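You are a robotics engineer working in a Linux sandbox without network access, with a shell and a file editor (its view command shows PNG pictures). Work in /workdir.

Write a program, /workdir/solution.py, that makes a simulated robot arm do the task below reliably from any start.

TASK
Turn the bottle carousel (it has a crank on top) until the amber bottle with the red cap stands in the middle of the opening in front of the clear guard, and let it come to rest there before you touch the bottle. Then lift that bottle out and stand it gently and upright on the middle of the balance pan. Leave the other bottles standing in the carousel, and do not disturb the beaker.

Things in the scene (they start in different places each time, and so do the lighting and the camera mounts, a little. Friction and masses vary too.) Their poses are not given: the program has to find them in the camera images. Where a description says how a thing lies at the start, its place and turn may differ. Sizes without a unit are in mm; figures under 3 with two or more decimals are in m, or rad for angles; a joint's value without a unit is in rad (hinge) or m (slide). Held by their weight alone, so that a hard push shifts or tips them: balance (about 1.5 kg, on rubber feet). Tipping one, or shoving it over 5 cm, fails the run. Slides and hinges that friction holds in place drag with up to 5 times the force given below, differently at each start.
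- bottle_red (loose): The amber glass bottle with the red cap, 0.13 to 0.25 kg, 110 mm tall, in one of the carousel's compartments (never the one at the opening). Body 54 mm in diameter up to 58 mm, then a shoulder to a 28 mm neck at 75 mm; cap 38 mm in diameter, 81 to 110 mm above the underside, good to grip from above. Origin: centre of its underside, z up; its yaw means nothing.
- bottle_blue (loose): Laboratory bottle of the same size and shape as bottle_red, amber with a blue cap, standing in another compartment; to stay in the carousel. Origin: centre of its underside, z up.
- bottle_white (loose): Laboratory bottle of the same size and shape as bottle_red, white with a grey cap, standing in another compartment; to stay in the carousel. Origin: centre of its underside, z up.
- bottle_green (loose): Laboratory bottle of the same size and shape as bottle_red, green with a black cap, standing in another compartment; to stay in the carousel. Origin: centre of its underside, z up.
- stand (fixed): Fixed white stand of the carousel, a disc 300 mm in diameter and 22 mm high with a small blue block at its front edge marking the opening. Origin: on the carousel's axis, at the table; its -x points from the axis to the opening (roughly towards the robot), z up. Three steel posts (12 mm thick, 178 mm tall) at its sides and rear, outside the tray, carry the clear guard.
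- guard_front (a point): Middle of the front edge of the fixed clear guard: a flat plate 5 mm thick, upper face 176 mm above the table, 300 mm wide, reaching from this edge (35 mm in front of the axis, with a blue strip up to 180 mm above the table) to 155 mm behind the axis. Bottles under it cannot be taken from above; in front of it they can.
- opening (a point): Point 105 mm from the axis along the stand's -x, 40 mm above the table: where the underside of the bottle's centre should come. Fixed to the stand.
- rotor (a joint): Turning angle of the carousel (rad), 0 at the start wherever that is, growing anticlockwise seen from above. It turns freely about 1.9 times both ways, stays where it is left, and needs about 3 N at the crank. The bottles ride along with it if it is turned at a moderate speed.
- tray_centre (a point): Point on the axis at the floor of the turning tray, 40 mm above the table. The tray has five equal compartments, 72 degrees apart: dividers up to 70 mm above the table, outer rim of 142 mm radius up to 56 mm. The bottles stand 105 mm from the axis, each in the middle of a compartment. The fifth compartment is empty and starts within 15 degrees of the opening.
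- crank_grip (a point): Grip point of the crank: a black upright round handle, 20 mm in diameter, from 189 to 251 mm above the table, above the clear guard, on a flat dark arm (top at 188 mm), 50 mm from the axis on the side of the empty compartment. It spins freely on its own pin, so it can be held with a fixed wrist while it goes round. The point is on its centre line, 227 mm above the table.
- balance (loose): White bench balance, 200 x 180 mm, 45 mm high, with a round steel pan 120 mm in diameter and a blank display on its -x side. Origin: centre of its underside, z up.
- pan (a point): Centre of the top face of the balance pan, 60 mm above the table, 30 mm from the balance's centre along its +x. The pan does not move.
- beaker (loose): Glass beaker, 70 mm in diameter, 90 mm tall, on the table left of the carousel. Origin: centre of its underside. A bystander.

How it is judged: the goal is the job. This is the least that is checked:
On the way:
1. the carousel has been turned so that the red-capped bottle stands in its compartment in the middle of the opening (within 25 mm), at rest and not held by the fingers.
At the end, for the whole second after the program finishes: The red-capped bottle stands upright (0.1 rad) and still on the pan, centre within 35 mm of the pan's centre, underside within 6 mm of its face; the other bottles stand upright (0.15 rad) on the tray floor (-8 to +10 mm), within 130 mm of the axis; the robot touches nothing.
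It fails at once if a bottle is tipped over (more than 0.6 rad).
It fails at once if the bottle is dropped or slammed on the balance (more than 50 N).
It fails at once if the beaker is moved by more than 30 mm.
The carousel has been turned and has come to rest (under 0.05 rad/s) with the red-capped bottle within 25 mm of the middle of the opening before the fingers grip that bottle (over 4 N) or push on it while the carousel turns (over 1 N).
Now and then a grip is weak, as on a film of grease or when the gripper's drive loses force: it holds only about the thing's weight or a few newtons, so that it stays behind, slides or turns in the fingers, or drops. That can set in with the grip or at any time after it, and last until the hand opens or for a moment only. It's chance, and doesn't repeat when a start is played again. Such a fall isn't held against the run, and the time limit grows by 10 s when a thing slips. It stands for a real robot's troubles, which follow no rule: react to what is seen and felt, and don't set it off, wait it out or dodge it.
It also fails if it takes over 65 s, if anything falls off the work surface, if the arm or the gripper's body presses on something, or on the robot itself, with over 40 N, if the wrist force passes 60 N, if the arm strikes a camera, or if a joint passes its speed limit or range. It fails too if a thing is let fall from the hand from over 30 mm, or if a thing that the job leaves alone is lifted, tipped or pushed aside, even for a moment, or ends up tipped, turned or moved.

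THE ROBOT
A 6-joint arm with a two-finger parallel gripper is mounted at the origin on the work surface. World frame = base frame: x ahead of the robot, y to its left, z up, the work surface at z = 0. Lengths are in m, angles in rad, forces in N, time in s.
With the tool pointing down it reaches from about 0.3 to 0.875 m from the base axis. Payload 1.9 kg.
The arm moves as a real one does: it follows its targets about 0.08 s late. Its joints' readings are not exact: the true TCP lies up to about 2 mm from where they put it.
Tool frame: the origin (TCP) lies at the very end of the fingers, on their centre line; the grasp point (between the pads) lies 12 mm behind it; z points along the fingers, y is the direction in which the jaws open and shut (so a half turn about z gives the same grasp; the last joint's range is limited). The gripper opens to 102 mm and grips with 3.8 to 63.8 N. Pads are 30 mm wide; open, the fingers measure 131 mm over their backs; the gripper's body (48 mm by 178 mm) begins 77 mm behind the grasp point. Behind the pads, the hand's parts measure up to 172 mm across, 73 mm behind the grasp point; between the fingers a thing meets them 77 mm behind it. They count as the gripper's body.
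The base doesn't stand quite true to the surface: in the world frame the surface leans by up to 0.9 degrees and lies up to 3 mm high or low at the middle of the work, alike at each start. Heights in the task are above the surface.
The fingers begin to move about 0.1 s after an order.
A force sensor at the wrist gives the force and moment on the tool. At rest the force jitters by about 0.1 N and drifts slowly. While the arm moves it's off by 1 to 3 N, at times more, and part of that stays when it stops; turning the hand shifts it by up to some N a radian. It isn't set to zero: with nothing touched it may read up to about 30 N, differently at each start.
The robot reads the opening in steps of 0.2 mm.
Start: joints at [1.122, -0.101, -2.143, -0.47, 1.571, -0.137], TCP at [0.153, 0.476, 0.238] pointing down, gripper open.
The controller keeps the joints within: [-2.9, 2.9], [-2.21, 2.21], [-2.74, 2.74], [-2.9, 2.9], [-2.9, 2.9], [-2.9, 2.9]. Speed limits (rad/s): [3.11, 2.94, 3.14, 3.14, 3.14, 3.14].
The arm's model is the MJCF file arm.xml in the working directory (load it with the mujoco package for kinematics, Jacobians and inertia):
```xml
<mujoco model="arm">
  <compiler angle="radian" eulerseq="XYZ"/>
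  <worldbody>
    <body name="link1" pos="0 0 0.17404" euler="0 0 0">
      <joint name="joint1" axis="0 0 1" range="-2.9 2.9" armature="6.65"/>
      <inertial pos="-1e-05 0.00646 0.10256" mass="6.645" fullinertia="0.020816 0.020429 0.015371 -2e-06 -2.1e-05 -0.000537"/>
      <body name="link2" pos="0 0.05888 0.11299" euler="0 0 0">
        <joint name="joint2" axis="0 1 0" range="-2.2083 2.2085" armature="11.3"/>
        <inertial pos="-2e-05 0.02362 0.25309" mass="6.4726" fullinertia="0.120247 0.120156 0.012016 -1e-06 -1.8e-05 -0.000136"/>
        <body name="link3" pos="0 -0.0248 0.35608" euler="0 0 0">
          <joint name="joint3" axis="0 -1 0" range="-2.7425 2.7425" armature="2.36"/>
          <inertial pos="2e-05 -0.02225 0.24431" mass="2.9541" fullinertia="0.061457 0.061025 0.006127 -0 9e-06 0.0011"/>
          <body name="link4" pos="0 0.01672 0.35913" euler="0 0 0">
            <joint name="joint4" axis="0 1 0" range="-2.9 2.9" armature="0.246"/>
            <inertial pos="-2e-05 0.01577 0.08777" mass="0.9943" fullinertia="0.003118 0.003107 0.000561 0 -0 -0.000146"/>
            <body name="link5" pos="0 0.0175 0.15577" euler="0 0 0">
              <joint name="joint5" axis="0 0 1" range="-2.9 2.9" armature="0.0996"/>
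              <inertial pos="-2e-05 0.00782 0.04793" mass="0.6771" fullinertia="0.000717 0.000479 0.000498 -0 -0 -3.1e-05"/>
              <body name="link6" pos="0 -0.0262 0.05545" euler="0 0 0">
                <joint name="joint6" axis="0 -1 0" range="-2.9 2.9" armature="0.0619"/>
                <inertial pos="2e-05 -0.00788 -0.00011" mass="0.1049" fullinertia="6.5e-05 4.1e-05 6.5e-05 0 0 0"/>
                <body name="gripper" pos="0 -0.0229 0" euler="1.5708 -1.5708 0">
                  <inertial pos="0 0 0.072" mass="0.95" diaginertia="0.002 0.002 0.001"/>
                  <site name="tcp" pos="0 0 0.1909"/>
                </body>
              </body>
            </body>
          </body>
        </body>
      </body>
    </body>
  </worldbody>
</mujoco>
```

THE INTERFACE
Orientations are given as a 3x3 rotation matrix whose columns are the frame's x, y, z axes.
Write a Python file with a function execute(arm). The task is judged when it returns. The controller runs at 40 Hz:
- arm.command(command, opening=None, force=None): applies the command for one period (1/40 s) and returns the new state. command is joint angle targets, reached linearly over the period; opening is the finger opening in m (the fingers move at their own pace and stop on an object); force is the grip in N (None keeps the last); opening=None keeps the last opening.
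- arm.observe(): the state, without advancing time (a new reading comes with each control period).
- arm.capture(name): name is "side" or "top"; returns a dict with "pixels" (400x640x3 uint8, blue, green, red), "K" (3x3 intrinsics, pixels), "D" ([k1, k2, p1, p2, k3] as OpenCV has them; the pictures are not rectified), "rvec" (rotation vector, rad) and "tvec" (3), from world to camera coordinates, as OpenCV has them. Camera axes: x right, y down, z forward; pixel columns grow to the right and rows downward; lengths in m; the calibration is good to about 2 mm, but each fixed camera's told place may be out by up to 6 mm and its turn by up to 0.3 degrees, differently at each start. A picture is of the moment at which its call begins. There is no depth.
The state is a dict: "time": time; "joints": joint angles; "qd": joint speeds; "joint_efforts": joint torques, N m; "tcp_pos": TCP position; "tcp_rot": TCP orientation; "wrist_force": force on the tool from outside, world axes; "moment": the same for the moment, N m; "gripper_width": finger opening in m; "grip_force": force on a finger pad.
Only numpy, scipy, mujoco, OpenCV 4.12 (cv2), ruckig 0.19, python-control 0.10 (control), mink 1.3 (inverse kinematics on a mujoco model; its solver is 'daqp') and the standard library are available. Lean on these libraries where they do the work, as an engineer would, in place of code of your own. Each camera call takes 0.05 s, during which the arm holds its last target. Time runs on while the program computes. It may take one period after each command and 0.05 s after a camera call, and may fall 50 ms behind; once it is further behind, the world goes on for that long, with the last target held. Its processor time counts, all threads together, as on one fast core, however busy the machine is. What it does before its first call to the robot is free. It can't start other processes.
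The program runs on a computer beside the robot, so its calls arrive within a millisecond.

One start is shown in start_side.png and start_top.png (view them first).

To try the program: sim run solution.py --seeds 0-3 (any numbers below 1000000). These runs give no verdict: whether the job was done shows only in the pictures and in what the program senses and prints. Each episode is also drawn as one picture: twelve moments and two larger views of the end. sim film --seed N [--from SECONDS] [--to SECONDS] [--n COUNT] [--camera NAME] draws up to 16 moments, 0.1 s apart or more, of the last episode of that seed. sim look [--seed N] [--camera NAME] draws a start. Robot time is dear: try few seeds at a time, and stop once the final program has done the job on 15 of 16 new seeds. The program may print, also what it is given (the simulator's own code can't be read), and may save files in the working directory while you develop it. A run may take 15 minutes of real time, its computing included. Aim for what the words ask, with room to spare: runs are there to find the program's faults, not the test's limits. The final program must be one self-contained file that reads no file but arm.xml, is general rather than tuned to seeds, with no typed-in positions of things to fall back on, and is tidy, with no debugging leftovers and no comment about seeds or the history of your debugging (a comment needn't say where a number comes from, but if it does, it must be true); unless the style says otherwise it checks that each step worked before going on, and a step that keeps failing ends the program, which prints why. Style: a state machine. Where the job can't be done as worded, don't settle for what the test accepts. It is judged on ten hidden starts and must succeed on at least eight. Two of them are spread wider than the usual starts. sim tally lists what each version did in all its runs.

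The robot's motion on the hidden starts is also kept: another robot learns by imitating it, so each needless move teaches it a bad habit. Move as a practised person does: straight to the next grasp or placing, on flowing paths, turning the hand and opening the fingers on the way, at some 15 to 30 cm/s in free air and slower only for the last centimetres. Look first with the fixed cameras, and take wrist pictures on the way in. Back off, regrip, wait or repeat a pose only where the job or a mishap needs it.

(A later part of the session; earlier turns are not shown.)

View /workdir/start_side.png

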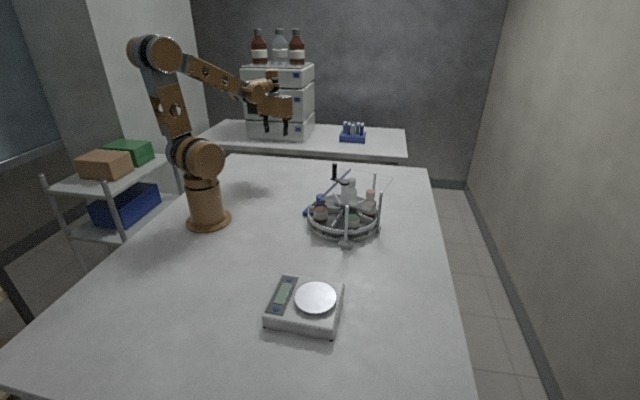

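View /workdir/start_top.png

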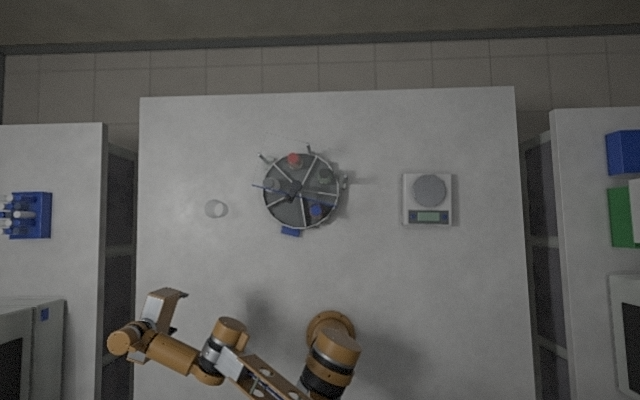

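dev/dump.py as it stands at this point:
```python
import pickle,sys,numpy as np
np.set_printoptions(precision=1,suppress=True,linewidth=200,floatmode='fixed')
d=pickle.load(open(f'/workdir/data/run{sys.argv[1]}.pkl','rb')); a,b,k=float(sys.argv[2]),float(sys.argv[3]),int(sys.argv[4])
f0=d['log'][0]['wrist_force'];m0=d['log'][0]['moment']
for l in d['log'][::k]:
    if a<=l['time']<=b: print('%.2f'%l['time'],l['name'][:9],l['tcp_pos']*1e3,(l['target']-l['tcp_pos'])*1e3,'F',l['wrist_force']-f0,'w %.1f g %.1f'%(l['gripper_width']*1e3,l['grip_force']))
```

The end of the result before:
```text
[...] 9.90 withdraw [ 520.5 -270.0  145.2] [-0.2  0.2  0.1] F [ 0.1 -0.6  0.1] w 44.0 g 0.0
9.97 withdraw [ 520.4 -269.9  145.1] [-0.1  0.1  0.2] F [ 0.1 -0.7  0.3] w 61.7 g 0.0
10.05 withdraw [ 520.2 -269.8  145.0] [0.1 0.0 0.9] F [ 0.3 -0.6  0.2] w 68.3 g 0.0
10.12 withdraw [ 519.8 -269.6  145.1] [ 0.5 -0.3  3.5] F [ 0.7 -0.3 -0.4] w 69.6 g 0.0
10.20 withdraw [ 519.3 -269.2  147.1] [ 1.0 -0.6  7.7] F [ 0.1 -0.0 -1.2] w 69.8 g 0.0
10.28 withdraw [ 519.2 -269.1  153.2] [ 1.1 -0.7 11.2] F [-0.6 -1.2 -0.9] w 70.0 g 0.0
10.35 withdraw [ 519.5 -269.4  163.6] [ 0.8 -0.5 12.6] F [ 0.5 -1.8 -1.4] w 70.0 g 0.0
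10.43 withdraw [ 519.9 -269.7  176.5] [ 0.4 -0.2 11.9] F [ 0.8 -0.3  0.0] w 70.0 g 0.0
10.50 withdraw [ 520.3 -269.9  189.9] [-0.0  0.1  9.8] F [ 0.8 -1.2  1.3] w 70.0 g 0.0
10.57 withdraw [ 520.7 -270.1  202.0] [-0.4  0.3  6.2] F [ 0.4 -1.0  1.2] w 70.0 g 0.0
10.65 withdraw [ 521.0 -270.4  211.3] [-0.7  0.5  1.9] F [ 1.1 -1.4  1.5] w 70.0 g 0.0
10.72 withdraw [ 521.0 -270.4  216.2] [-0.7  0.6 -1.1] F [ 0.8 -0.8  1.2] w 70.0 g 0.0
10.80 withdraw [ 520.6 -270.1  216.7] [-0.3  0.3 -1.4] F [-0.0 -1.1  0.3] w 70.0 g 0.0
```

View /workdir/pics/film_6_1.png

```bash
cd /workdir; python dev/dump.py 1 2.8 7 3; cat > dev/shots.py <<'E'
import pickle,sys,numpy as np,cv2
ims=[]
for s in sys.argv[1:]:
    d=pickle.load(open(f'/workdir/data/run{s}.pkl','rb'))
    for n,i,c in d['shots'][2:]:
        p=c['pixels'][120:280,230:450] if n=='top' else c['pixels'][130:290,220:440]
        p=cv2.convertScaleAbs(cv2.resize(p,None,fx=2.9,fy=2.9,interpolation=cv2.INTER_CUBIC),alpha=1.3); cv2.putText(p,'%s %.1f'%(s,d['log'][i-1]['time']),(5,20),0,.7,(0,0,255),2); ims.append(p)
while len(ims)%3: ims.append(ims[0]*0)
cv2.imwrite('/workdir/dev/a.png',np.vstack([np.hstack(ims[k:k+3]) for k in range(0,len(ims),3)]))
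E
python dev/shots.py 0 1
```

View /workdir/dev/a.png

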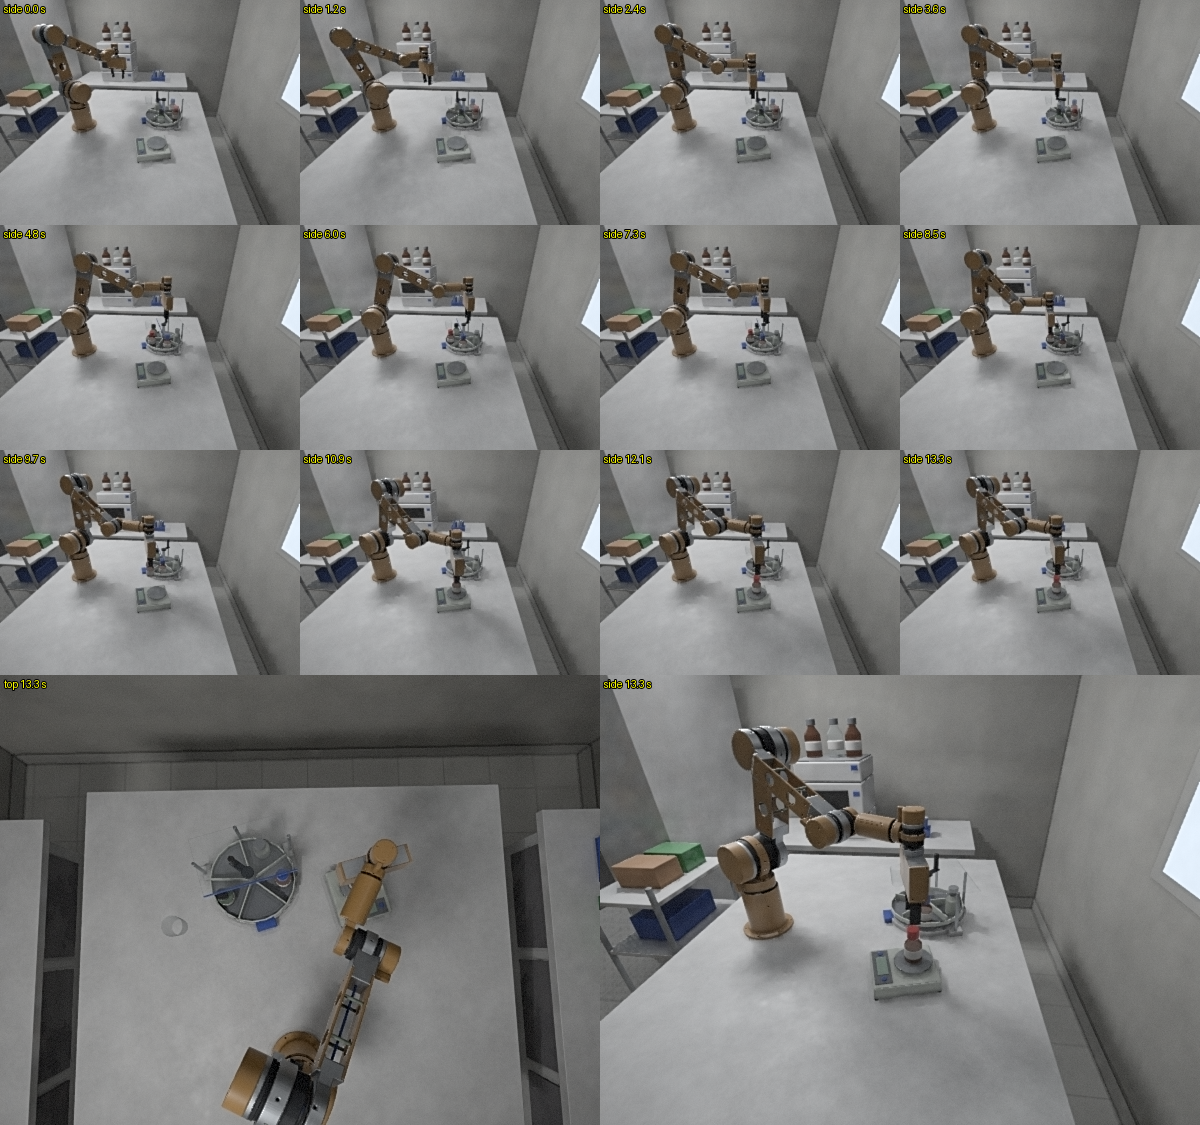

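```text
2.83 grip_cran [556.9 131.1 215.3] [ 0.2  0.9 -0.3] F [-0.4  0.2  0.1] w 70.0 g 0.0
2.90 grip_cran [556.8 131.4 215.6] [ 0.3  0.6 -0.6] F [-0.6  0.2 -0.0] w 63.4 g 0.0
2.98 grip_cran [556.8 131.6 215.7] [ 0.2  0.4 -0.7] F [-0.8  0.2 -0.1] w 44.6 g 0.0
3.05 grip_cran [556.9 131.8 215.9] [ 0.1  0.2 -0.9] F [-0.4 -0.1 -0.1] w 22.9 g 0.0
3.12 grip_cran [556.9 132.1 216.0] [ 0.1 -0.0 -1.0] F [-2.3  0.3  1.7] w 19.4 g 40.0
3.20 turn [557.0 132.1 215.9] [-0.1  0.2 -0.8] F [-5.4 -0.3  4.7] w 19.4 g 40.0
3.27 turn [557.0 132.1 215.9] [-0.5  1.4 -0.7] F [-4.8 -2.0  4.8] w 19.4 g 40.0
3.35 turn [556.9 132.3 215.9] [-0.9  3.5 -0.6] F [-1.8 -7.8  2.7] w 19.4 g 40.0
3.42 turn [556.7 132.6 216.0] [-1.2  6.6 -0.6] F [  3.1 -15.0   0.2] w 19.4 g 40.0
3.50 turn [556.5 134.9 215.9] [-1.1  8.9 -0.5] F [ -3.8 -16.5   4.3] w 19.4 g 40.0
3.58 turn [556.0 139.3 215.9] [-0.4 10.0 -0.3] F [ -9.9 -16.7   7.6] w 19.4 g 40.0
3.65 turn [555.9 145.2 215.9] [ 0.5  9.9 -0.1] F [-10.1 -14.6   5.9] w 19.4 g 40.0
3.73 turn [556.5 151.9 216.0] [1.5 9.0 0.0] F [ -6.4 -11.4   3.2] w 19.4 g 40.0
3.80 turn [557.9 158.0 216.0] [2.4 8.2 0.1] F [ -8.3 -11.8   5.6] w 19.4 g 40.0
3.88 turn [560.2 163.8 216.0] [3.1 7.5 0.3] F [-10.5 -10.2   5.0] w 19.4 g 40.0
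3.95 turn [563.0 169.3 216.0] [3.8 6.8 0.4] F [-11.7  -9.9   4.2] w 19.4 g 40.0
4.03 turn [566.5 174.3 216.1] [4.4 6.1 0.5] F [-12.0  -8.5   5.4] w 19.4 g 40.0
4.10 turn [570.5 178.7 216.1] [5.0 5.3 0.6] F [-11.7  -8.0   5.6] w 19.4 g 40.0
4.17 turn [574.9 182.7 216.2] [5.6 4.5 0.7] F [-11.6  -7.4   6.0] w 19.4 g 40.0
4.25 turn [579.9 186.0 216.2] [6.0 3.6 0.9] F [-12.2  -7.3   5.3] w 19.4 g 40.0
4.33 turn [585.1 188.8 216.3] [6.4 2.7 0.9] F [-12.6  -5.5   5.7] w 19.4 g 40.0
4.40 turn [590.6 190.9 216.3] [6.7 1.7 1.1] F [-13.3  -4.0   6.5] w 19.4 g 40.0
4.47 turn [596.3 192.3 216.4] [7.0 0.7 1.2] F [-13.2  -3.8   5.4] w 19.4 g 40.0
4.55 turn [602.0 193.2 216.4] [ 7.2 -0.5  1.3] F [-12.3  -5.7   6.1] w 19.4 g 40.0
4.62 turn [607.7 193.2 216.5] [ 7.3 -1.7  1.5] F [-12.8  -3.8   5.2] w 19.4 g 40.0
4.70 turn [613.3 192.7 216.5] [ 7.4 -2.9  1.6] F [-13.6  -2.8   4.0] w 19.4 g 40.0
4.78 turn [618.8 191.5 216.6] [ 7.1 -4.0  1.7] F [-13.8   0.0   4.4] w 19.4 g 40.0
4.85 turn [623.8 189.7 216.6] [ 6.0 -4.5  1.7] F [-11.7   2.7   3.5] w 19.4 g 40.0
4.92 turn [627.9 187.9 216.7] [ 4.9 -4.6  1.8] F [-11.1   4.5   1.6] w 19.4 g 40.0
5.00 turn [630.7 186.3 216.7] [ 3.9 -4.5  1.8] F [-10.2   5.6   1.5] w 19.4 g 40.0
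5.08 turn [632.5 185.3 216.7] [ 3.2 -4.2  1.8] F [-9.2  7.3  0.1] w 19.4 g 40.0
5.15 turn [633.4 184.6 216.7] [ 2.5 -3.7  1.8] F [-8.3  7.5  0.1] w 19.4 g 40.0
5.28 regrip_cr [633.5 184.6 216.7] [ 2.3 -3.6  1.8] F [-8.4  7.6  0.2] w 19.4 g 40.0
5.35 regrip_cr [633.7 184.2 216.8] [ 2.2 -3.3  1.7] F [-0.3  0.3  0.0] w 21.5 g 0.0
5.42 regrip_cr [634.6 182.6 217.5] [ 1.2 -1.7  1.0] F [-0.4  0.2 -0.1] w 38.0 g 0.0
5.50 regrip_cr [635.2 181.8 217.9] [ 0.5 -0.8  0.4] F [-0.3 -0.2  0.2] w 58.8 g 0.0
5.58 regrip_cr [635.6 181.5 218.2] [-0.4  0.5 -0.7] F [ 0.0  0.0 -0.0] w 67.7 g 0.0
5.65 regrip_cr [635.9 181.6 218.3] [-1.7  1.8 -2.2] F [-0.1  0.0  0.0] w 69.5 g 0.0
5.72 regrip_cr [635.1 182.5 217.1] [-1.4  1.9 -1.9] F [-0.5  0.2 -0.1] w 69.8 g 0.0
5.80 regrip_cr [634.0 183.6 215.7] [-0.4  0.9 -0.7] F [-0.2  0.1 -0.2] w 70.0 g 0.0
5.88 regrip_cr [633.6 184.2 215.2] [-0.1  0.3 -0.2] F [-0.4 -0.0 -0.0] w 70.0 g 0.0
5.95 regrip_cr [633.7 184.3 215.2] [-0.1  0.3 -0.2] F [-0.4  0.1  0.0] w 63.4 g 0.0
6.03 regrip_cr [633.7 184.3 215.2] [-0.1  0.3 -0.2] F [-0.4  0.0 -0.0] w 44.6 g 0.0
6.10 regrip_cr [633.7 184.3 215.2] [-0.1  0.2 -0.2] F [-0.4  0.1  0.2] w 22.9 g 0.0
6.17 regrip_cr [633.6 184.7 215.2] [-0.0 -0.2 -0.2] F [-1.3  0.8  1.1] w 19.4 g 40.0
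6.25 turn [633.6 184.8 215.2] [ 0.2 -0.4 -0.2] F [-1.1  0.4  1.1] w 19.4 g 40.0
6.33 turn [633.7 184.8 215.2] [ 1.2 -1.2 -0.1] F [-4.5 -0.1  5.2] w 19.4 g 40.0
6.40 turn [634.0 184.8 215.1] [ 2.3 -2.5  0.2] F [-19.0  -0.5  13.2] w 19.4 g 40.0
6.47 turn [635.0 184.1 215.1] [ 2.2 -2.9  0.5] F [-14.9  -0.8   8.4] w 19.4 g 40.0
6.55 turn [635.8 183.4 215.2] [ 1.4 -2.5  0.7] F [-12.1   2.4   7.1] w 19.4 g 40.0
6.72 release_c [636.0 183.2 215.2] [ 1.2 -2.3  0.7] F [-10.9   3.1   6.1] w 19.4 g 40.0
6.80 release_c [636.3 182.3 215.2] [ 0.9 -1.4  0.7] F [-0.1  0.1 -0.3] w 31.6 g 0.0
6.88 grip_bott [636.6 181.9 215.2] [ 0.6 -1.0  0.7] F [0.1 0.3 0.1] w 52.0 g 0.0
6.95 grip_bott [636.8 181.4 215.3] [-0.6 -1.1  0.6] F [-0.4  0.5  0.0] w 66.2 g 0.0
```

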